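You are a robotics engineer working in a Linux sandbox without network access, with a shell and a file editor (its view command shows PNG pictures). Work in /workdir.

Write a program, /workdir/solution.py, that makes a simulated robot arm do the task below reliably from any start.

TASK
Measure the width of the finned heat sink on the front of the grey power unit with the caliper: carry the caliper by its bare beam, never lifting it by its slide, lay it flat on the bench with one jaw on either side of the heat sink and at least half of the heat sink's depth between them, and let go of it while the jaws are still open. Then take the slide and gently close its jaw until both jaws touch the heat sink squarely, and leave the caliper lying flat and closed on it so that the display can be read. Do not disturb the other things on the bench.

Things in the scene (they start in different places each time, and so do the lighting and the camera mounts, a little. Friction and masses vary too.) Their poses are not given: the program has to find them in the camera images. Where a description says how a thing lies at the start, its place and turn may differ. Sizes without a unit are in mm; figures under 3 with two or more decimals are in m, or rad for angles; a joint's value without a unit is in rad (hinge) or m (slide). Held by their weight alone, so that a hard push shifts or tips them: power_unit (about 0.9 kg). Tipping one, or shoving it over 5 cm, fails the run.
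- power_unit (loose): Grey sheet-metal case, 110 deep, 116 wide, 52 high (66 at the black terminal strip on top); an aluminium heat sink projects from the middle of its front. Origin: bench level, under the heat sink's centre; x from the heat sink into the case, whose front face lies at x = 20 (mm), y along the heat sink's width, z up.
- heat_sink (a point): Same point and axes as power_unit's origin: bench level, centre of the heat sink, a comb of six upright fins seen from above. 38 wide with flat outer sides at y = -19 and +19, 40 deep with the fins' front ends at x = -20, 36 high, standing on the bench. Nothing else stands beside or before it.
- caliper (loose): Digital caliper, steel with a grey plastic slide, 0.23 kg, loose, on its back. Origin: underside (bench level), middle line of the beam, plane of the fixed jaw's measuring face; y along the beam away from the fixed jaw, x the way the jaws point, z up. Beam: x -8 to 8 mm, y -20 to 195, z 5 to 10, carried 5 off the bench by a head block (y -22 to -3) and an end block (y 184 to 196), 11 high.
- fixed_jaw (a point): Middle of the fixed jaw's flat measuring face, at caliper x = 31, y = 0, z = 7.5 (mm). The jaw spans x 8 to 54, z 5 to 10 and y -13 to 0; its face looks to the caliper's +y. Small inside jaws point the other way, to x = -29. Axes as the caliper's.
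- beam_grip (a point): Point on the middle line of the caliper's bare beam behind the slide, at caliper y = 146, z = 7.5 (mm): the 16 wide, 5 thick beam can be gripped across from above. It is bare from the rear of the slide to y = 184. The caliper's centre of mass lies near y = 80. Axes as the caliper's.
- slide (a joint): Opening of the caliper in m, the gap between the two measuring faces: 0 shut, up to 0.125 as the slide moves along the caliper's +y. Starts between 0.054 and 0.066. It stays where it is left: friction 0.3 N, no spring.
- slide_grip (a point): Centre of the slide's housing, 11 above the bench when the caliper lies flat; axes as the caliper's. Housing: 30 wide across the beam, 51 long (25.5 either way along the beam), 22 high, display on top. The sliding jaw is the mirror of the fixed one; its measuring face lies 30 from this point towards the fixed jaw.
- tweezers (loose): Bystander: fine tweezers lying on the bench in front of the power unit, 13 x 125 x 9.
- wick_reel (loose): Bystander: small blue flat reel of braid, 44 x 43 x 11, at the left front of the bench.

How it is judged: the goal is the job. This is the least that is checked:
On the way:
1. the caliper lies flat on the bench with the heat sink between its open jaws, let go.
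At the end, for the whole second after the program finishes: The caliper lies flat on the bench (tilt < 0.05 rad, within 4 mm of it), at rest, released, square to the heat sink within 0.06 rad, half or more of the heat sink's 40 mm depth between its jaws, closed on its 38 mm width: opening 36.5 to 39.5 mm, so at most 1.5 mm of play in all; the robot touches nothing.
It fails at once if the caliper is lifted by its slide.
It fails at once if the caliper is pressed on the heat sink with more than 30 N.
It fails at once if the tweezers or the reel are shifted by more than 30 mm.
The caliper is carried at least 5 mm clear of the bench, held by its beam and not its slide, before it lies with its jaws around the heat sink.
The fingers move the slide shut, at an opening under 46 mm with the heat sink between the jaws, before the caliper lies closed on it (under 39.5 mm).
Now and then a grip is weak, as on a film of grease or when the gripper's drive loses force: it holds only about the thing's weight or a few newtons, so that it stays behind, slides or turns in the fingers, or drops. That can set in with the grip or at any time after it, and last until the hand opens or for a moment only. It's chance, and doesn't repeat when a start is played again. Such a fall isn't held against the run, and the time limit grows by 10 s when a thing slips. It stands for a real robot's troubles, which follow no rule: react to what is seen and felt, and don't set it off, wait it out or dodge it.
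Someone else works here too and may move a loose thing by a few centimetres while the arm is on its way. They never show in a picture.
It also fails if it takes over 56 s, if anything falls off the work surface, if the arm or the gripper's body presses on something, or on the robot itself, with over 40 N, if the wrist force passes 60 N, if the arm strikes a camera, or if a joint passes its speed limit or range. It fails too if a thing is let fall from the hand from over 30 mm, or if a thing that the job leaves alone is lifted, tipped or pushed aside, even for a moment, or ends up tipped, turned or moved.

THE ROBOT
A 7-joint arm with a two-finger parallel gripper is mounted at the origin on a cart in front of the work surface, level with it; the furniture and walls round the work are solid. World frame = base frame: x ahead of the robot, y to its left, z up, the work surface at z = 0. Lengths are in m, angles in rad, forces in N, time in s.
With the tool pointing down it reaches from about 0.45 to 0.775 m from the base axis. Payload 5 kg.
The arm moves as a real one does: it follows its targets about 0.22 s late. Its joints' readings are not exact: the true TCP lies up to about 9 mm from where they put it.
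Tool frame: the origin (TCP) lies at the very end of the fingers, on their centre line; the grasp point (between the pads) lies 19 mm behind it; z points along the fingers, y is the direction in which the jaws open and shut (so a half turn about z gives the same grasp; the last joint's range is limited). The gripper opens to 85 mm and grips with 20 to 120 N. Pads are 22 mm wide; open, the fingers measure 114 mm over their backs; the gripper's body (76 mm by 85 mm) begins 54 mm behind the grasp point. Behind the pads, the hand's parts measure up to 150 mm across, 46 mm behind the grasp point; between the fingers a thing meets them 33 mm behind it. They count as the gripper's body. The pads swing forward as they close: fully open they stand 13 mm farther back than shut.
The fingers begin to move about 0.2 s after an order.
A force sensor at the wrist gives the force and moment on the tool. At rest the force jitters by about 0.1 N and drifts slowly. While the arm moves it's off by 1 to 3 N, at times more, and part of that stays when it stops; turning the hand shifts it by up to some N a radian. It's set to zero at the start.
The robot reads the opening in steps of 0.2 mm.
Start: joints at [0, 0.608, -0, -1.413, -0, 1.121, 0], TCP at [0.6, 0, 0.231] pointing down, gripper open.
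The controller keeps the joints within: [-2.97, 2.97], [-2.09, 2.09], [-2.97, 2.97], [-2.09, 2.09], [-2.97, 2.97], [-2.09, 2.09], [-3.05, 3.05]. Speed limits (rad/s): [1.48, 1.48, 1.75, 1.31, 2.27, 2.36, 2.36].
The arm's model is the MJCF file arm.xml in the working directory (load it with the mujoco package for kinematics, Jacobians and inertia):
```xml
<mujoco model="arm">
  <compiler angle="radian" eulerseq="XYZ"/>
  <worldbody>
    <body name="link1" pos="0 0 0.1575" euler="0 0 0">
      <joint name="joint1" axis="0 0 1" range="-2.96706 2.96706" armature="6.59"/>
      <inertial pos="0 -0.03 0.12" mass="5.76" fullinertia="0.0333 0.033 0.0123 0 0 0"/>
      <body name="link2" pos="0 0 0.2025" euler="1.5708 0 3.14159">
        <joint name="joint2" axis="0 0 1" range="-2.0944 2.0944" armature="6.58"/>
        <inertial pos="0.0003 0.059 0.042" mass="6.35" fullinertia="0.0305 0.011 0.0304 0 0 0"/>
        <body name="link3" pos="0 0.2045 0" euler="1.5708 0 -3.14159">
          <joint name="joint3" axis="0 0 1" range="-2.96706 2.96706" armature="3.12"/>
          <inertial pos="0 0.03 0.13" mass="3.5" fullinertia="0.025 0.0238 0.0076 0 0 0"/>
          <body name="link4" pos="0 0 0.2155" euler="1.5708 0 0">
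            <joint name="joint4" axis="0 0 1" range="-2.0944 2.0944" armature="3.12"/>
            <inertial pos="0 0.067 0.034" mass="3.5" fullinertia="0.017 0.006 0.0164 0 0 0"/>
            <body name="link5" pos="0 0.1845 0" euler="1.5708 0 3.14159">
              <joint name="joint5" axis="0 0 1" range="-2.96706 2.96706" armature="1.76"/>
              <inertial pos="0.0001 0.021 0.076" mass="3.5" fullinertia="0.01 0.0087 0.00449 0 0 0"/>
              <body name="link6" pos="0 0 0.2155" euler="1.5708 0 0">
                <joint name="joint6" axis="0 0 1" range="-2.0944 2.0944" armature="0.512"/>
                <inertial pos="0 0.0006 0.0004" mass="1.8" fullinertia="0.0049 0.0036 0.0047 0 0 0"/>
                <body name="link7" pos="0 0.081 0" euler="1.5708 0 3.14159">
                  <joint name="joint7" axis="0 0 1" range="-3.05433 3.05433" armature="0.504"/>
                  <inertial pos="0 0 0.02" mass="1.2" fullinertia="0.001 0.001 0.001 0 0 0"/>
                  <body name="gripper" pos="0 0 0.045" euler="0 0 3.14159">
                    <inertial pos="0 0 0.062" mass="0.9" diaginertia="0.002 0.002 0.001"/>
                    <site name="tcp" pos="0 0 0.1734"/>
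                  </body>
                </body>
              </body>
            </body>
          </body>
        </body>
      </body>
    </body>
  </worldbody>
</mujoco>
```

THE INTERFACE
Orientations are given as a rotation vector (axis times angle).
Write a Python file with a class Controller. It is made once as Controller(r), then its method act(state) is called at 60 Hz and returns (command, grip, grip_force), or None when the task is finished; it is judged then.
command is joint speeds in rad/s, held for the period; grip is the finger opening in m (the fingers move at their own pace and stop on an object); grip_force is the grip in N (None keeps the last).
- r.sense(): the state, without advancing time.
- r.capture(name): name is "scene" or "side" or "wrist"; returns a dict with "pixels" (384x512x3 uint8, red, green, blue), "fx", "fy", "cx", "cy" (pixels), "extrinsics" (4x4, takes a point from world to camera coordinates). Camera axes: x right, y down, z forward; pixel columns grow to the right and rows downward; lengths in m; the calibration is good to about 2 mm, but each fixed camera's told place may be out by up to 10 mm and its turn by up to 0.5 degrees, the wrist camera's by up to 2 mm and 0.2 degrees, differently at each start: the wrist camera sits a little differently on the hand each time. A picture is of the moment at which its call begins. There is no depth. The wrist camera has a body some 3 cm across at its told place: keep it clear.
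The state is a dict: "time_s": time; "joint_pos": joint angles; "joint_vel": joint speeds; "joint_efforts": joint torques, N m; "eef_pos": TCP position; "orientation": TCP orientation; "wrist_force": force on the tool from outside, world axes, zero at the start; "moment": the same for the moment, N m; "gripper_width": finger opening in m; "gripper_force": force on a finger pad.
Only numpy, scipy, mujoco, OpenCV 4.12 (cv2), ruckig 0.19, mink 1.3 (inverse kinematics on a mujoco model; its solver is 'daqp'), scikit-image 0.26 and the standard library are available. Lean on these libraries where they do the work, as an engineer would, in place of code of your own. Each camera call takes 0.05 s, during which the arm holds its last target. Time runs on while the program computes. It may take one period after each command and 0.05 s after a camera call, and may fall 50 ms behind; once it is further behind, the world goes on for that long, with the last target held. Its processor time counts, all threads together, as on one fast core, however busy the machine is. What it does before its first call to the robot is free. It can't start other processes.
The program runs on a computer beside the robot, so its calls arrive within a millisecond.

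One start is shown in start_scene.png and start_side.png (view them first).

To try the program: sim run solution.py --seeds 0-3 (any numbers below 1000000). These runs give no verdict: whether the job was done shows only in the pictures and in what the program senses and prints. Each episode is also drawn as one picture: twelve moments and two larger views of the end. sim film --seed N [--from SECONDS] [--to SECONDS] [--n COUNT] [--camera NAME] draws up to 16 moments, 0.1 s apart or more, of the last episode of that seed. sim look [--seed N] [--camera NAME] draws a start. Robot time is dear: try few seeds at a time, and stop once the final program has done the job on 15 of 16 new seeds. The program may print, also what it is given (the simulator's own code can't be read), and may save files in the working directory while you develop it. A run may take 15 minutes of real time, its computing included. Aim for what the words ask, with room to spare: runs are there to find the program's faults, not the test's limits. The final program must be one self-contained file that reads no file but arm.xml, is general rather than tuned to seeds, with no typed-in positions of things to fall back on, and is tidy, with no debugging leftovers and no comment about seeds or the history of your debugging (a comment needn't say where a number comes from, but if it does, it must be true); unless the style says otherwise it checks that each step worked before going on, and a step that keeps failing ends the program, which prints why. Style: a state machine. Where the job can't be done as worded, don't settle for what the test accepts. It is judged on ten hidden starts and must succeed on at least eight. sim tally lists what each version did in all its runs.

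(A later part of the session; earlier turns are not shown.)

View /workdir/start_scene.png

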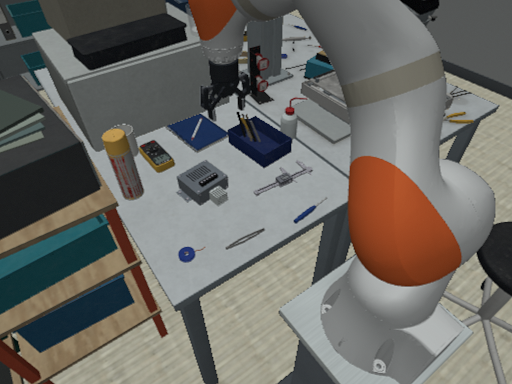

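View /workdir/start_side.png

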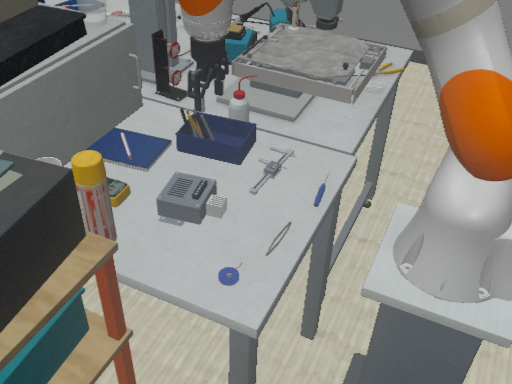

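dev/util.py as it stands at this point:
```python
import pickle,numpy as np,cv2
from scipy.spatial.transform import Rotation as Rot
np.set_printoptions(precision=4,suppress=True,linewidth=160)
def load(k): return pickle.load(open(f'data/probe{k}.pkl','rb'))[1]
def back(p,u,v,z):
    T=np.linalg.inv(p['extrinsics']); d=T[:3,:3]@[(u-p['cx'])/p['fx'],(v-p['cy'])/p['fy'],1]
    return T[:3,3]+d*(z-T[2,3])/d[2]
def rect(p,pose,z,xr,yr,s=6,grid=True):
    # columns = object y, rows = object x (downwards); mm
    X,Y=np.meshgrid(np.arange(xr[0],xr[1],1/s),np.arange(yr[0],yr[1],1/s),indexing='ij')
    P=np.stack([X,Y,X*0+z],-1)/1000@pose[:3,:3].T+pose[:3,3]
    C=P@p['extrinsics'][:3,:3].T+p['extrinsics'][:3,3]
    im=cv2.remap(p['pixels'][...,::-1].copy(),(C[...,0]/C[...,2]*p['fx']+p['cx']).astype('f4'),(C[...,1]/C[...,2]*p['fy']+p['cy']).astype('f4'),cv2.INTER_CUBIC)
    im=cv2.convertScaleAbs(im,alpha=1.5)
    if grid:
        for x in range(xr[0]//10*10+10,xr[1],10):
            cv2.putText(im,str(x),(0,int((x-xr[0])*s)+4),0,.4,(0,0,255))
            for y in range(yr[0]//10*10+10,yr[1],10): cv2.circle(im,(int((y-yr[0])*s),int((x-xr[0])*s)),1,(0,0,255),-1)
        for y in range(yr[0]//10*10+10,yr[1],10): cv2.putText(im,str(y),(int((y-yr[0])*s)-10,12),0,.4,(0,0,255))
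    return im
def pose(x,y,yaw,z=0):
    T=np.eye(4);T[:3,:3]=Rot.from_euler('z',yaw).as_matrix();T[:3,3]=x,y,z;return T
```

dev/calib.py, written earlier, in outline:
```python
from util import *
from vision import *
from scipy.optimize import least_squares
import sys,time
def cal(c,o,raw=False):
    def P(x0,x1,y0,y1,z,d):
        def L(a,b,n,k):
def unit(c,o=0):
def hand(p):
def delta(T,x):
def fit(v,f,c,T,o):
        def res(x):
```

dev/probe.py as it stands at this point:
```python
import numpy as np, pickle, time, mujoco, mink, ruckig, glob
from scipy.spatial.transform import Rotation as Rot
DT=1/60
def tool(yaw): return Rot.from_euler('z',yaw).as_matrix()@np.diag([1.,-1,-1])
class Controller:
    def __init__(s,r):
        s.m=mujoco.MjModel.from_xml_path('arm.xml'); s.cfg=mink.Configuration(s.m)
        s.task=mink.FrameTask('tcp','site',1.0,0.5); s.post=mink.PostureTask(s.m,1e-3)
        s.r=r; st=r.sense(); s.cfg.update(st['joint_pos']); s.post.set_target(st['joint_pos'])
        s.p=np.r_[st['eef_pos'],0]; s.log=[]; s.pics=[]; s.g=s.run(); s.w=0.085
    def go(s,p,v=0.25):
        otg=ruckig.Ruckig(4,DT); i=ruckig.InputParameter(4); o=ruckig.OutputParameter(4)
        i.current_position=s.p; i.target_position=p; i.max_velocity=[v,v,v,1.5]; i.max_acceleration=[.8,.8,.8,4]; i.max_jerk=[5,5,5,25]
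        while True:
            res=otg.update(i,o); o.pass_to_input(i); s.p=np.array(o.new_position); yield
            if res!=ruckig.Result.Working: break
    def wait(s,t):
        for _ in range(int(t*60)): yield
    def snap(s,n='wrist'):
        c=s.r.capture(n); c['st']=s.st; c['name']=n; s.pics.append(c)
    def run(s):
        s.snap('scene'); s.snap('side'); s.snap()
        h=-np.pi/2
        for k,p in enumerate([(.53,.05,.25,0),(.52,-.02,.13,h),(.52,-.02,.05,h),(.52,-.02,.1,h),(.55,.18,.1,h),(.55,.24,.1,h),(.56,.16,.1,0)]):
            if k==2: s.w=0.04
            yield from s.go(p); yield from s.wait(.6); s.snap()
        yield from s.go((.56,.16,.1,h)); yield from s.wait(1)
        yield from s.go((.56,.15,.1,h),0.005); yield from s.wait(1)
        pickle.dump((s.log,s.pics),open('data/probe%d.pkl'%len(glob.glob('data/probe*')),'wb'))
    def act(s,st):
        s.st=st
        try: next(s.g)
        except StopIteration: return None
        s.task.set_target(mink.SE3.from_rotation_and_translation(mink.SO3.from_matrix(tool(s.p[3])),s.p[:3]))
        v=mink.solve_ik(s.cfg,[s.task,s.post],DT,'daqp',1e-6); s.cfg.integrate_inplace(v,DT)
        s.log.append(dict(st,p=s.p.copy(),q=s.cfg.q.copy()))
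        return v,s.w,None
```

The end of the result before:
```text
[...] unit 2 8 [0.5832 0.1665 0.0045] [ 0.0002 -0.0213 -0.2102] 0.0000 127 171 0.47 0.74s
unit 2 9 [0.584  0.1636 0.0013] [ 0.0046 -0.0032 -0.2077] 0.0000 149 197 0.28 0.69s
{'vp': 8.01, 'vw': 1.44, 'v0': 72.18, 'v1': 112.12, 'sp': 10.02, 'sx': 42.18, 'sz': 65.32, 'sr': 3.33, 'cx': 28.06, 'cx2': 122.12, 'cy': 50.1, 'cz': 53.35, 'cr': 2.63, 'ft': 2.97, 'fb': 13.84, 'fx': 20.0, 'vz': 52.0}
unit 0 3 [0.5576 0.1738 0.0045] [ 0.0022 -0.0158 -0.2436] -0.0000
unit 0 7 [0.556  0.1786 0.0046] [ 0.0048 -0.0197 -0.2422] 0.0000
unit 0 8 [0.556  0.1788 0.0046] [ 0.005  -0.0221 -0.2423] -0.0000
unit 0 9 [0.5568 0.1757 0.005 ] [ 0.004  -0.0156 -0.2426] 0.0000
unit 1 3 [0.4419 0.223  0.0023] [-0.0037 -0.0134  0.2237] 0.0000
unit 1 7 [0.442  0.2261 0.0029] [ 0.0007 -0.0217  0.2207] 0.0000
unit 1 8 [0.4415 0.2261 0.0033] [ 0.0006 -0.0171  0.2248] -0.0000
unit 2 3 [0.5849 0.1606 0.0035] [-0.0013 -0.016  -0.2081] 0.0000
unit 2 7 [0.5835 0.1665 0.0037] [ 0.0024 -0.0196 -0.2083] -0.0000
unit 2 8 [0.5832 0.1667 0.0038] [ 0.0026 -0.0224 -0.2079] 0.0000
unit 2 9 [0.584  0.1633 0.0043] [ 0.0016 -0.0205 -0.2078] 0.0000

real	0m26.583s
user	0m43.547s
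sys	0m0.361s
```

```bash
cd /workdir; cat > dev/b.py <<'E'
from util import *
c,obs=pickle.load(open('data/unit.pkl','rb'))
ims=[]
for T,o,k,i in obs:
    if i==3:
        p=load(k)[3 if k!=1 else 3]
        im=rect(p,T,5,(-200,140),(-300,220),1.4,False)
        f=lambda x,y:(int((y+300)*1.4),int((x+200)*1.4))
        cv2.rectangle(im,f(-50,-41),f(-34,177),(0,0,255));cv2.rectangle(im,f(-71,-32),f(12,-19),(0,0,255))
        ims.append(im)
        if k==1:
            for j in (8,): 
                im=rect(load(k)[j],T,5,(-200,140),(-300,220),1.4,False);cv2.rectangle(im,f(-50,-41),f(-34,177),(0,0,255));ims.append(im)
cv2.imwrite('pics/a.png',np.vstack([np.hstack(ims[:2]),np.hstack(ims[2:])]))
E
python dev/b.py; for s in $(seq 3 18); do sim look --seed $s --camera scene; done >/dev/null; python -c "
import cv2,numpy as np
im=[cv2.resize(cv2.imread(f'pics/look_{i}.png')[130:310,110:360],None,fx=1.6,fy=1.6,interpolation=cv2.INTER_CUBIC) for i in range(5,21)]
cv2.imwrite('pics/b.png',np.vstack([np.hstack(im[i:i+4]) for i in range(0,16,4)]))"
```

View /workdir/pics/a.png

View /workdir/pics/b.png

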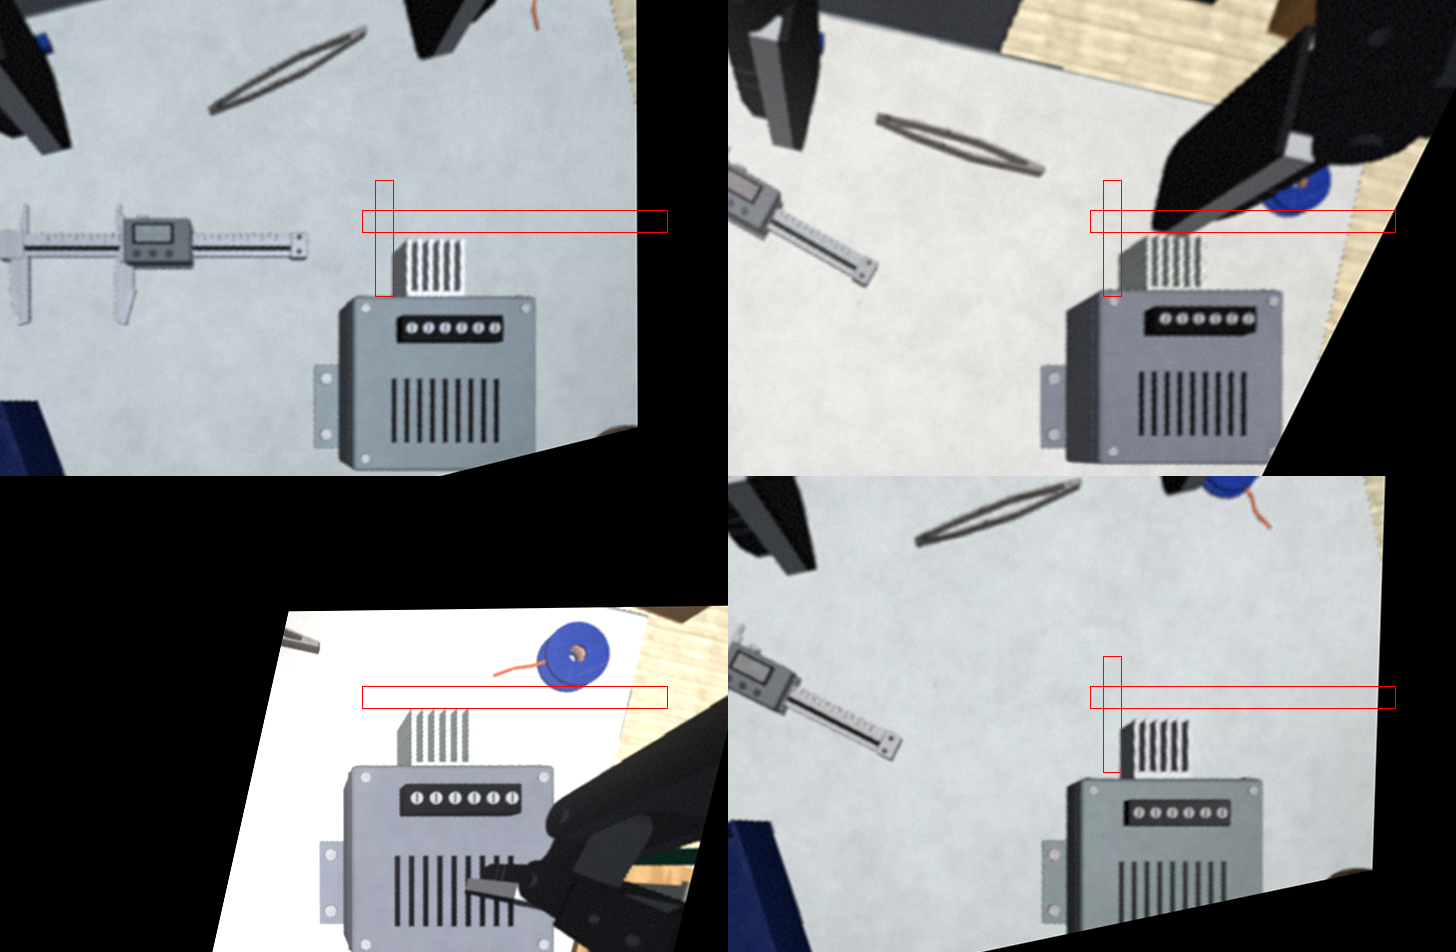

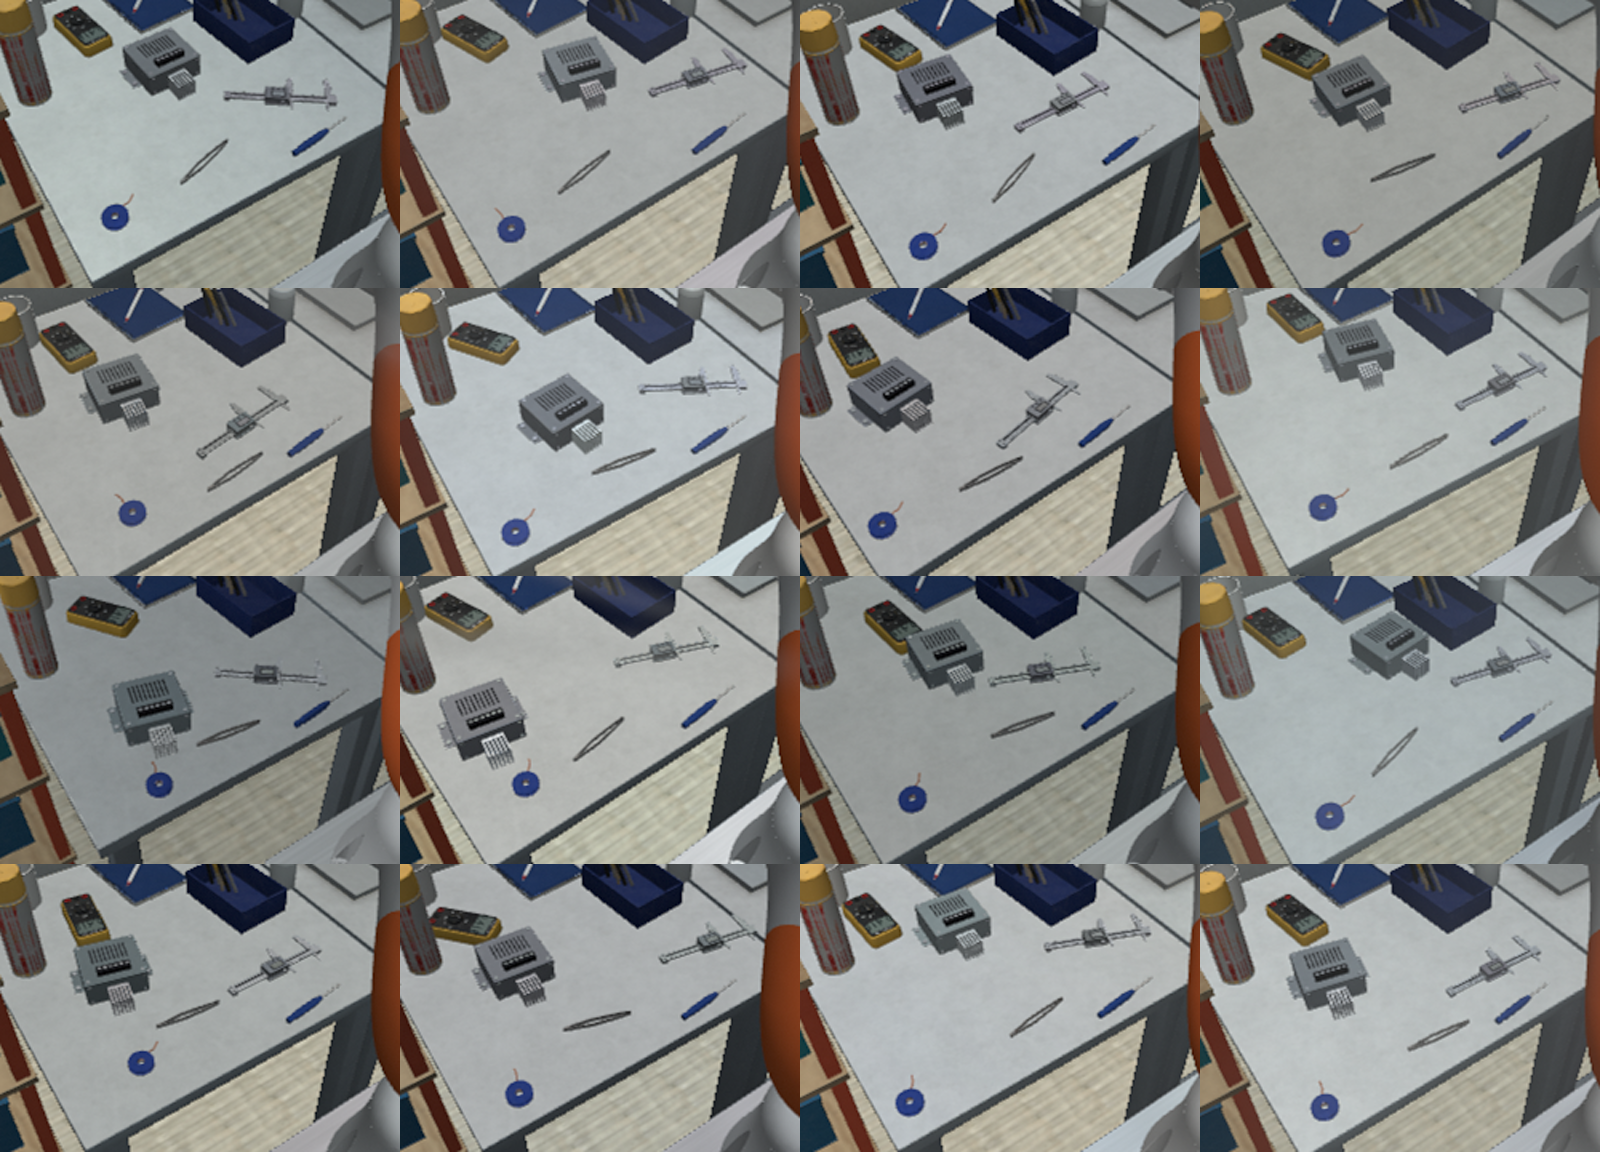

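```bash
cd /workdir; python - <<'E'
s=open('dev/probe.py').read()
a=s.index("        s.snap('scene')"); b=s.index("    def act")
s=s[:a]+"""        yield from s.go((.485,.075,.35,0),.35); yield from s.wait(.45); s.snap()
        import time; pickle.dump((None,s.pics),open('data/sv_%d.pkl'%time.time_ns(),'wb')); print(s.pics[0]['pixels'].sum())
"""+s[b:]
open('dev/probe2.py','w').write(s)
E
sim run dev/probe2.py --seeds 1-24 | grep -v -e drawn -e peaks -e printed | paste - - ; python - <<'E'
import pickle,glob,numpy as np,cv2
ims=[]
for f in sorted(glob.glob('data/sv_*')):
    p=pickle.load(open(f,'rb'))[1][0]; print(p['pixels'].sum(),end=' '); ims.append(p['pixels'][:290,:,::-1])
cv2.imwrite('pics/a.png',np.vstack([np.hstack(ims[i:i+4]) for i in range(0,24,4)]))
E
```

View /workdir/pics/a.png

```text
seed 1: ran (2.75 s)	    65539309
seed 2: ran (2.75 s)	    59319666
seed 3: ran (2.75 s)	    63533239
seed 4: ran (2.75 s)	    68575082
seed 5: ran (2.75 s)	    69024472
seed 6: ran (2.75 s)	    66350716
seed 7: ran (2.75 s)	    60645677
seed 8: ran (2.75 s)	    66847367
seed 9: ran (2.75 s)	    66225759
seed 10: ran (2.75 s)	    56019248
seed 11: ran (2.75 s)	    65758091
seed 12: ran (2.75 s)	    60335885
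seed 13: ran (2.75 s)	    63159691
seed 14: ran (2.75 s)	    55058074
seed 15: ran (2.75 s)	    61512318
seed 16: ran (2.75 s)	    61569038
seed 17: ran (2.75 s)	    62423905
seed 18: ran (2.75 s)	    57819656
seed 19: ran (2.75 s)	    66685710
seed 20: ran (2.75 s)	    56477545
seed 21: ran (2.75 s)	    66848904
seed 22: ran (2.75 s)	    62184341
seed 23: ran (2.75 s)	    63828214
seed 24: ran (2.75 s)	    62405459
24 run	
63533239 68575082 59319666 65539309 66847367 69024472 60645677 66350716 66225759 56019248 65758091 60335885 63159691 55058074 61512318 61569038 57819656 62423905 66685710 56477545 62184341 66848904 63828214 62405459
```

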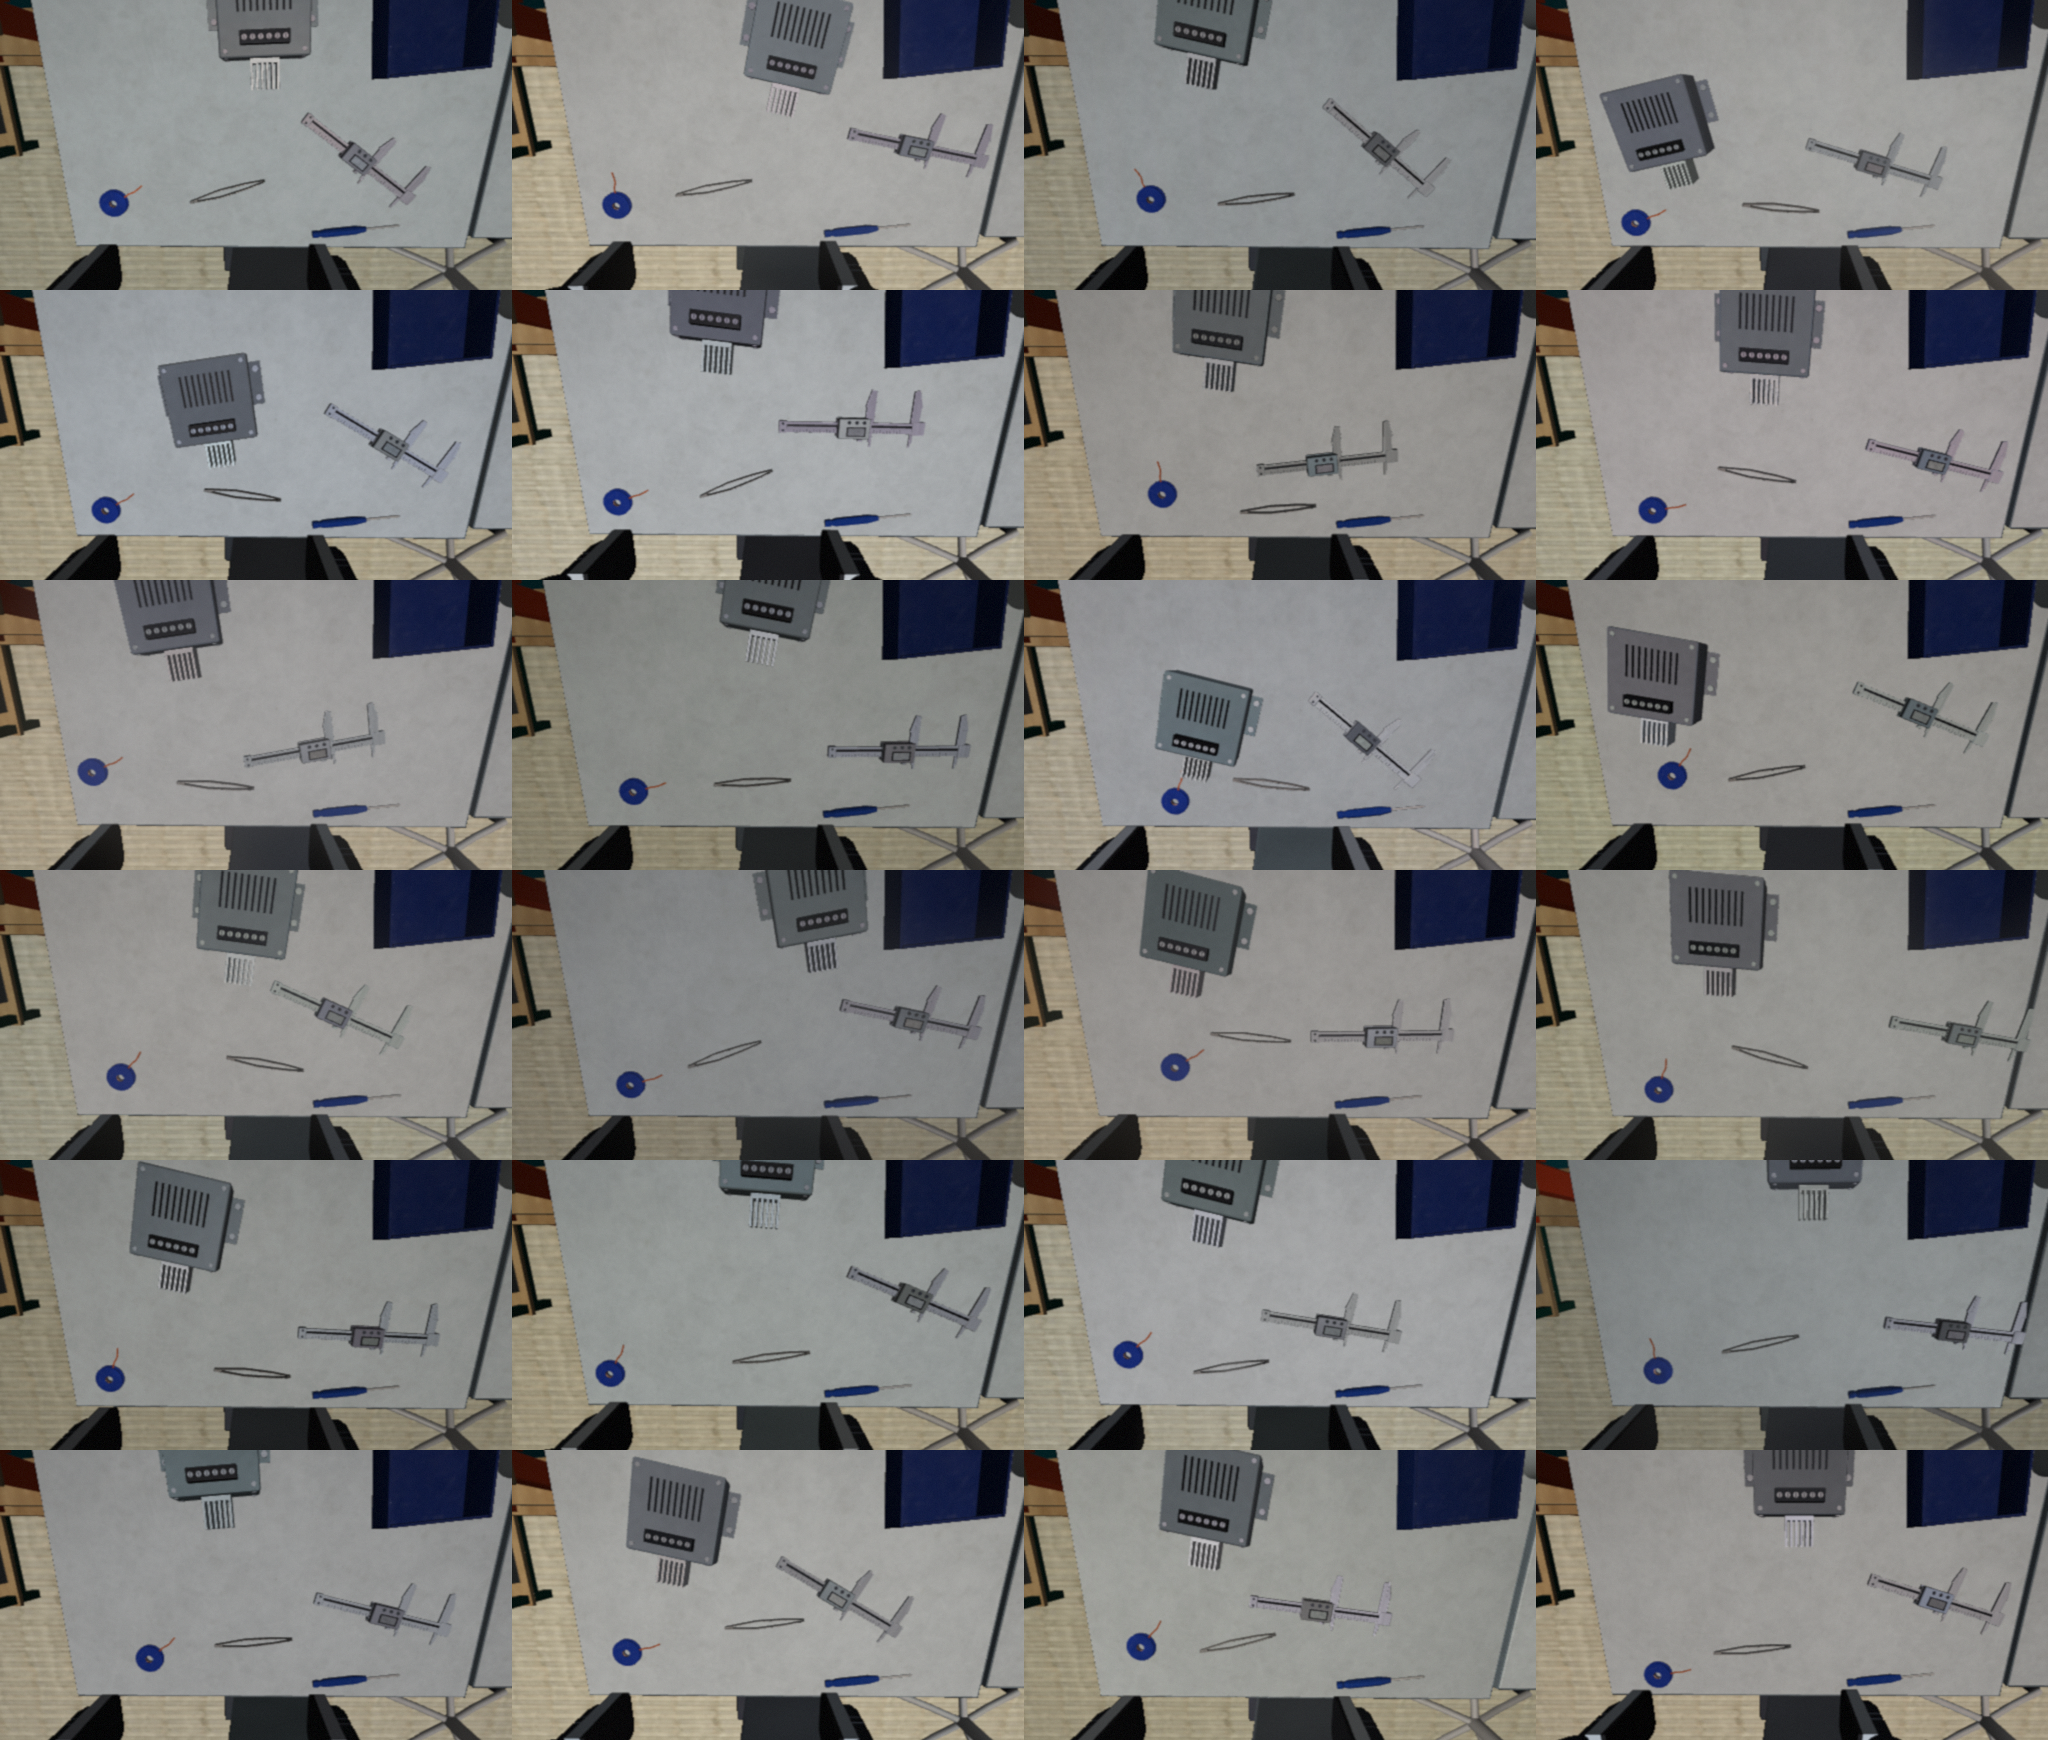

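```bash
cd /workdir; cat > dev/glob.py.txt <<'E'
E
rm dev/glob.py.txt; cat > dev/gcal.py <<'E'
from calib import *
import mujoco
M=mujoco.MjModel.from_xml_path('arm.xml');Dd=mujoco.MjData(M)
def fk(q):
    Dd.qpos[:]=q;mujoco.mj_kinematics(M,Dd);T=np.eye(4);T[:3,:3]=Dd.site_xmat[0].reshape(3,3);T[:3,3]=Dd.site_xpos[0];return T
cc,co=pickle.load(open('data/cal.pkl','rb'));cu,uo=pickle.load(open('data/unit.pkl','rb'))
obs=[]
for nm,f,c,oo in(('c',cal,cc,co),('u',unit,cu,uo)):
    for T,o,k,i in oo:
        if nm=='c' and not .054<o<.066: continue
        p=load(k)[i];v=View(p,hand(p));T,o,good,seen,tg,ac,w,off=fit(v,f,c,T,o)
        key=(nm,k,nm=='c' and k==2 and i>4)
        obs.append((key,v,p['st']['joint_pos'],T,o,tg,ac,w,k,i))
keys=sorted({o[0] for o in obs});init={o[0]:np.r_[o[3][:2,3],yaw_of(o[3]),o[4]] for o in obs}
kc=[k for k in cc if k not in('hy0','hy1','hx','hz','jt','sb')];ku=[k for k in cu]
def unpack(x):
    a=dict(cc,**{k:cc[k]+x[i]*1000 for i,k in enumerate(kc)});x=x[len(kc):]
    b=dict(cu,**{k:cu[k]+x[i]*1000 for i,k in enumerate(ku)});x=x[len(ku):]
    return a,b,x[:39].reshape(3,13),x[39:].reshape(-1,4)
def res(x,out=None):
    a,b,S,O=unpack(x);m={'c':cal(a,0),'u':unit(b)};r=[x[:len(kc)+len(ku)]*300,(S*np.r_[[30]*7,[200]*3,[100]*3]).ravel(),O[:,3]]
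    for key,v,q,T,o,tg,ac,w,k,i in obs:
        y=init[key]+O[keys.index(key)];mm=m[key[0]];P=apply(frame((y[0],y[1],0),y[2]),mm[:,:3]+np.outer(mm[:,6],[0,y[3],0]))
        mount=np.linalg.inv(fk(q))@np.linalg.inv(v.to_camera); cam=fk(q+S[k,:7])@delta(mount,S[k,7:])
        A=np.linalg.inv(v.to_camera)@np.linalg.inv(cam)
        r.append(w*((v.project(apply(A,P))-tg)*ac).sum(1))
        if out is not None: out.append((key,k,i,A@frame((y[0],y[1],0),y[2]),y[3],np.median(abs(r[-1][w>.5]))))
    return np.concatenate(r)
x=least_squares(res,np.zeros(len(kc)+len(ku)+39+4*len(keys)),loss='cauchy',f_scale=.4,x_scale=.001,max_nfev=25).x
a,b,S,O=unpack(x);out=[];res(x,out)
for d in a,b: print({k:round(float(v),2) for k,v in d.items()})
print(S*1000)
ims=[]
for key,k,i,T,o,e in out:
    print(key,i,T[:3,3],Rot.from_matrix(T[:3,:3]).as_euler('xyz'),T[:3,2],'%.4f %.2f'%(o,e))
    if key[0]=='c' and (k,i) in((0,4),(1,4),(2,5)): ims.append(rect(load(k)[i],T,10,(-35,60),(-30,205)))
cv2.imwrite('pics/a.png',np.vstack(ims))
E
python dev/gcal.py
```

View /workdir/pics/a.png

```text
{'s0': 0.88, 's1': 4.19, 'sa': -4.07, 'sb': 184.0, 'ex': 4.97, 'ey': 189.5, 'ez': 11.32, 'er': 1.65, 'fx0': -11.29, 'fx1': 3.34, 'fy0': 15.75, 'fy1': 43.91, 'fz': 22.45, 'fw': 2.01, 'bx': 9.56, 'by': 29.84, 'bp': 11.02, 'br': 2.61, 'bz': 22.53, 'hy0': 9.0, 'hy1': 55.5, 'hx': 15.0, 'hz': 21.0, 'jt': 54.0}
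{'vp': 8.01, 'vw': 1.44, 'v0': 72.07, 'v1': 112.05, 'sp': 10.01, 'sx': 42.0, 'sz': 65.41, 'sr': 3.33, 'cx': 27.95, 'cx2': 122.08, 'cy': 50.07, 'cz': 53.58, 'cr': 2.64, 'ft': 2.98, 'fb': 13.88, 'fx': 20.6, 'vz': 52.43}
[[ -0.4554   7.3312  -0.0164  -2.6112   7.7027   1.8839  -7.9016  -1.9541  -0.744   -0.3725   1.0392   3.3279   0.4259]
 [ -0.5828   6.5582   2.1684  -2.4218   4.7387   2.7177  -5.9814   0.4481  -0.0753  -0.2377   2.4496  -0.68    -0.8266]
 [ -0.9888  11.1982  -0.1816  -0.6496   7.5364   1.2537 -11.0502  -0.8814  -0.7171  -2.9991  -0.811   -0.7038  -0.5364]]
('c', 0, False) 3 [ 0.4676 -0.0891  0.0044] [ 0.0003 -0.0116 -0.2429] [-0.0114  0.0025  0.9999] 0.0590 0.15
('c', 0, False) 4 [ 0.4668 -0.0862  0.0039] [-0.     -0.0135 -0.2407] [-0.0131  0.0032  0.9999] 0.0590 0.11
('c', 1, False) 3 [ 0.4272 -0.1576  0.0043] [-0.002  -0.0107 -0.2896] [-0.0097  0.005   0.9999] 0.0593 0.17
('c', 1, False) 4 [ 0.428  -0.1565  0.0034] [ 0.0014 -0.0097 -0.2879] [-0.0097  0.0014  1.    ] 0.0593 0.06
('c', 2, False) 3 [ 0.4208 -0.1667  0.0032] [ 0.0041 -0.0153 -0.6758] [-0.0145  0.0064  0.9999] 0.0556 0.15
('c', 2, False) 4 [ 0.4204 -0.1626  0.0025] [ 0.0035 -0.0102 -0.6742] [-0.0102  0.0036  0.9999] 0.0556 0.06
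('c', 2, True) 5 [ 0.4372 -0.171   0.0026] [ 0.004  -0.0096 -0.6731] [-0.01    0.0028  0.9999] 0.0556 0.19
('c', 2, True) 6 [ 0.4372 -0.1715  0.0026] [ 0.0037 -0.0099 -0.6735] [-0.0101  0.0033  0.9999] 0.0556 0.10
('u', 0, False) 3 [0.5574 0.1736 0.0048] [ 0.0004 -0.0116 -0.2439] [-0.0114  0.0025  0.9999] -0.0000 0.09
('u', 0, False) 7 [0.5557 0.1785 0.0049] [ 0.0034 -0.0137 -0.2419] [-0.0141 -0.      0.9999] -0.0000 0.05
('u', 0, False) 8 [0.5555 0.1788 0.0051] [ 0.0042 -0.0137 -0.2421] [-0.0143 -0.0008  0.9999] -0.0000 0.07
('u', 0, False) 9 [0.5567 0.1757 0.005 ] [ 0.0038 -0.0113 -0.2424] [-0.0119 -0.001   0.9999] -0.0000 0.08
('u', 1, False) 3 [0.4418 0.2227 0.0025] [-0.007  -0.0083  0.2234] [-0.0097  0.005   0.9999] -0.0000 0.16
('u', 1, False) 7 [0.4415 0.2256 0.0035] [-0.0005 -0.0108  0.2253] [-0.0106 -0.002   0.9999] -0.0000 0.06
('u', 1, False) 8 [0.4413 0.226  0.0035] [ 0.0004 -0.0111  0.2252] [-0.0108 -0.0029  0.9999] -0.0000 0.06
('u', 2, False) 3 [0.5849 0.1604 0.0035] [-0.0032 -0.0155 -0.2088] [-0.0145  0.0064  0.9999] -0.0000 0.11
('u', 2, False) 7 [0.583  0.1665 0.004 ] [ 0.0021 -0.0105 -0.2074] [-0.0107  0.0001  0.9999] -0.0000 0.06
('u', 2, False) 8 [0.5827 0.1668 0.0043] [ 0.0029 -0.0105 -0.2076] [-0.0108 -0.0007  0.9999] -0.0000 0.11
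('u', 2, False) 9 [0.5838 0.1632 0.0043] [ 0.0005 -0.0151 -0.2074] [-0.0149  0.0026  0.9999] -0.0000 0.10
```

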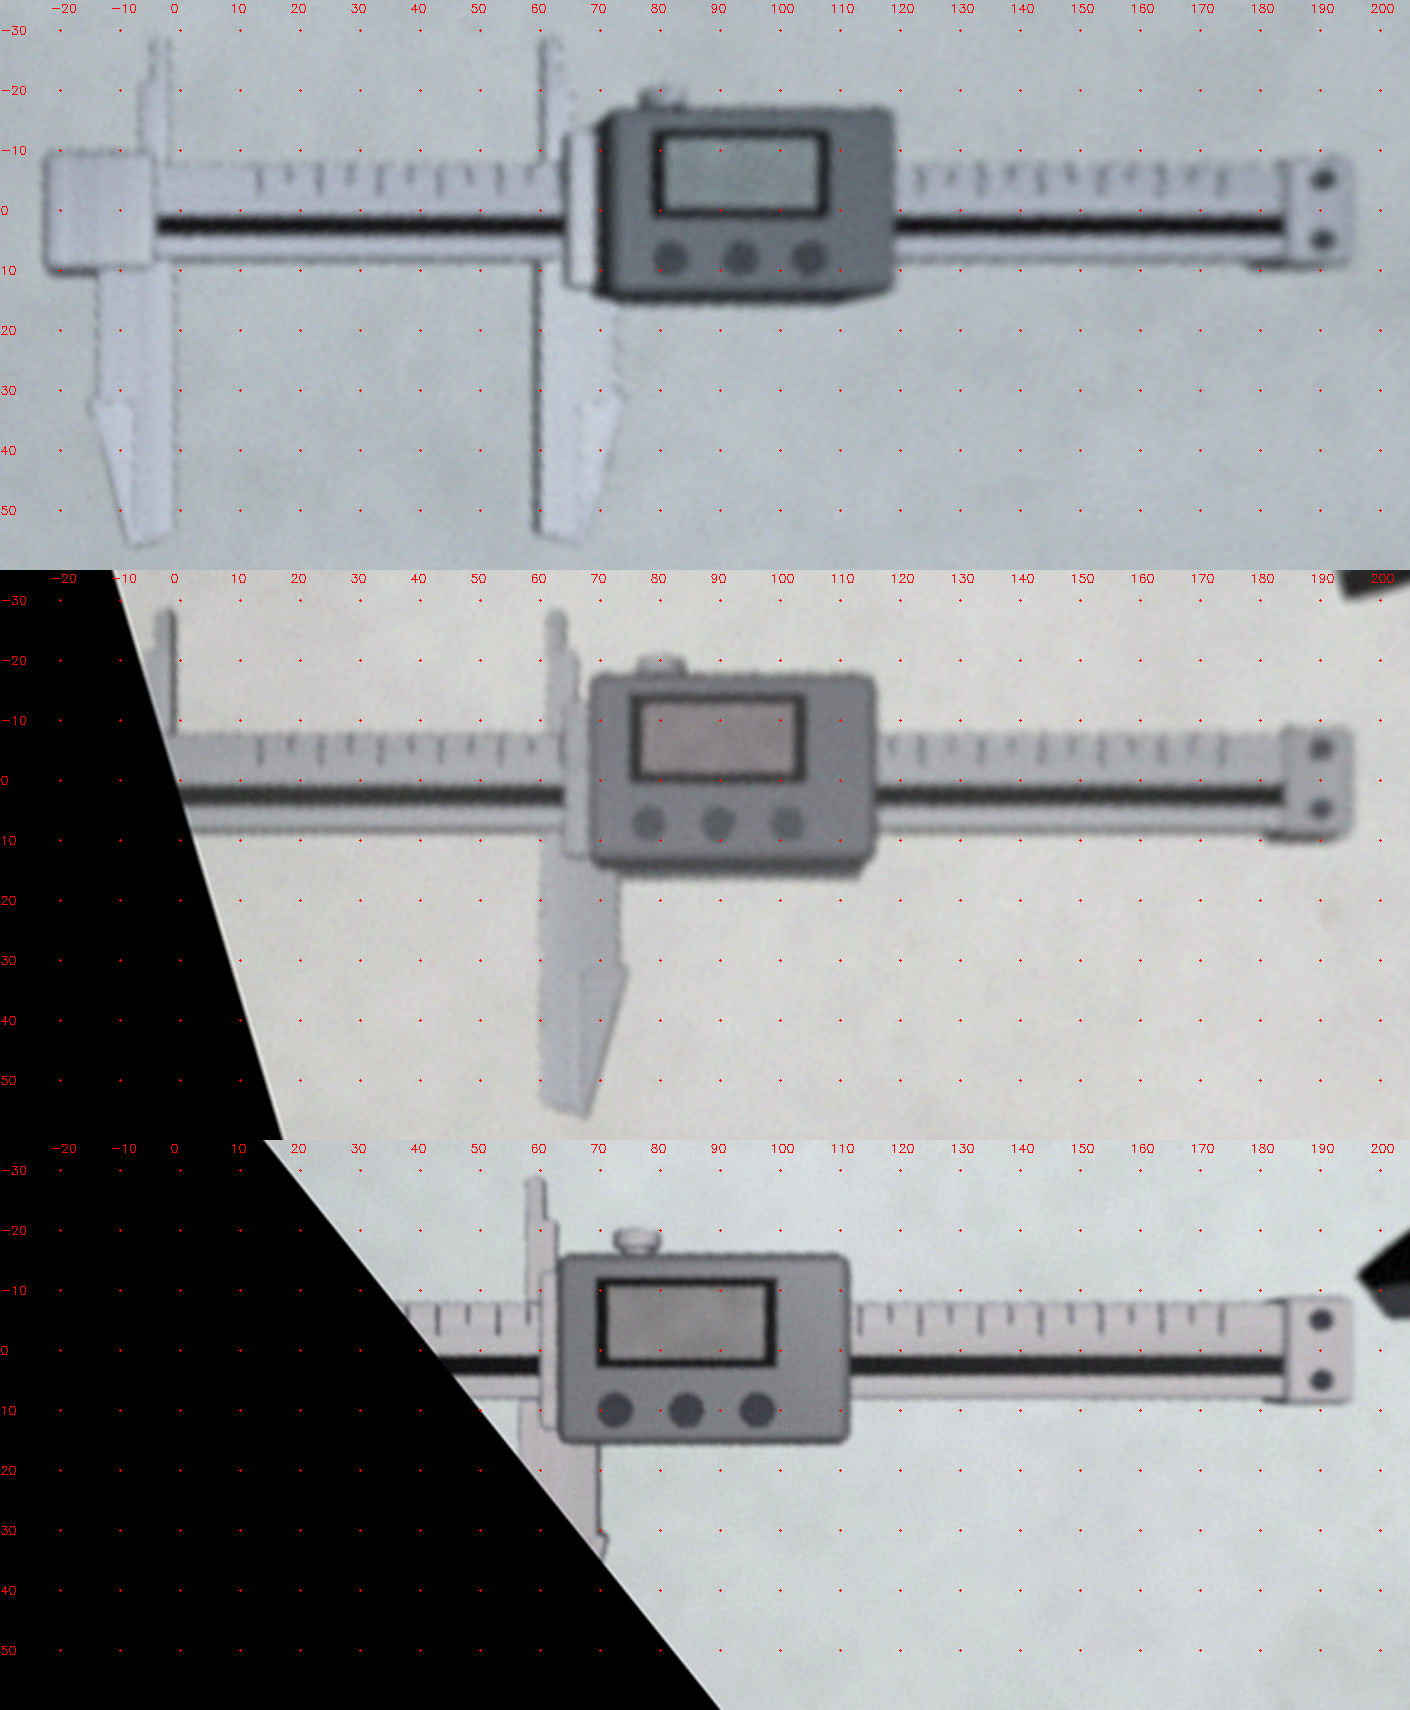

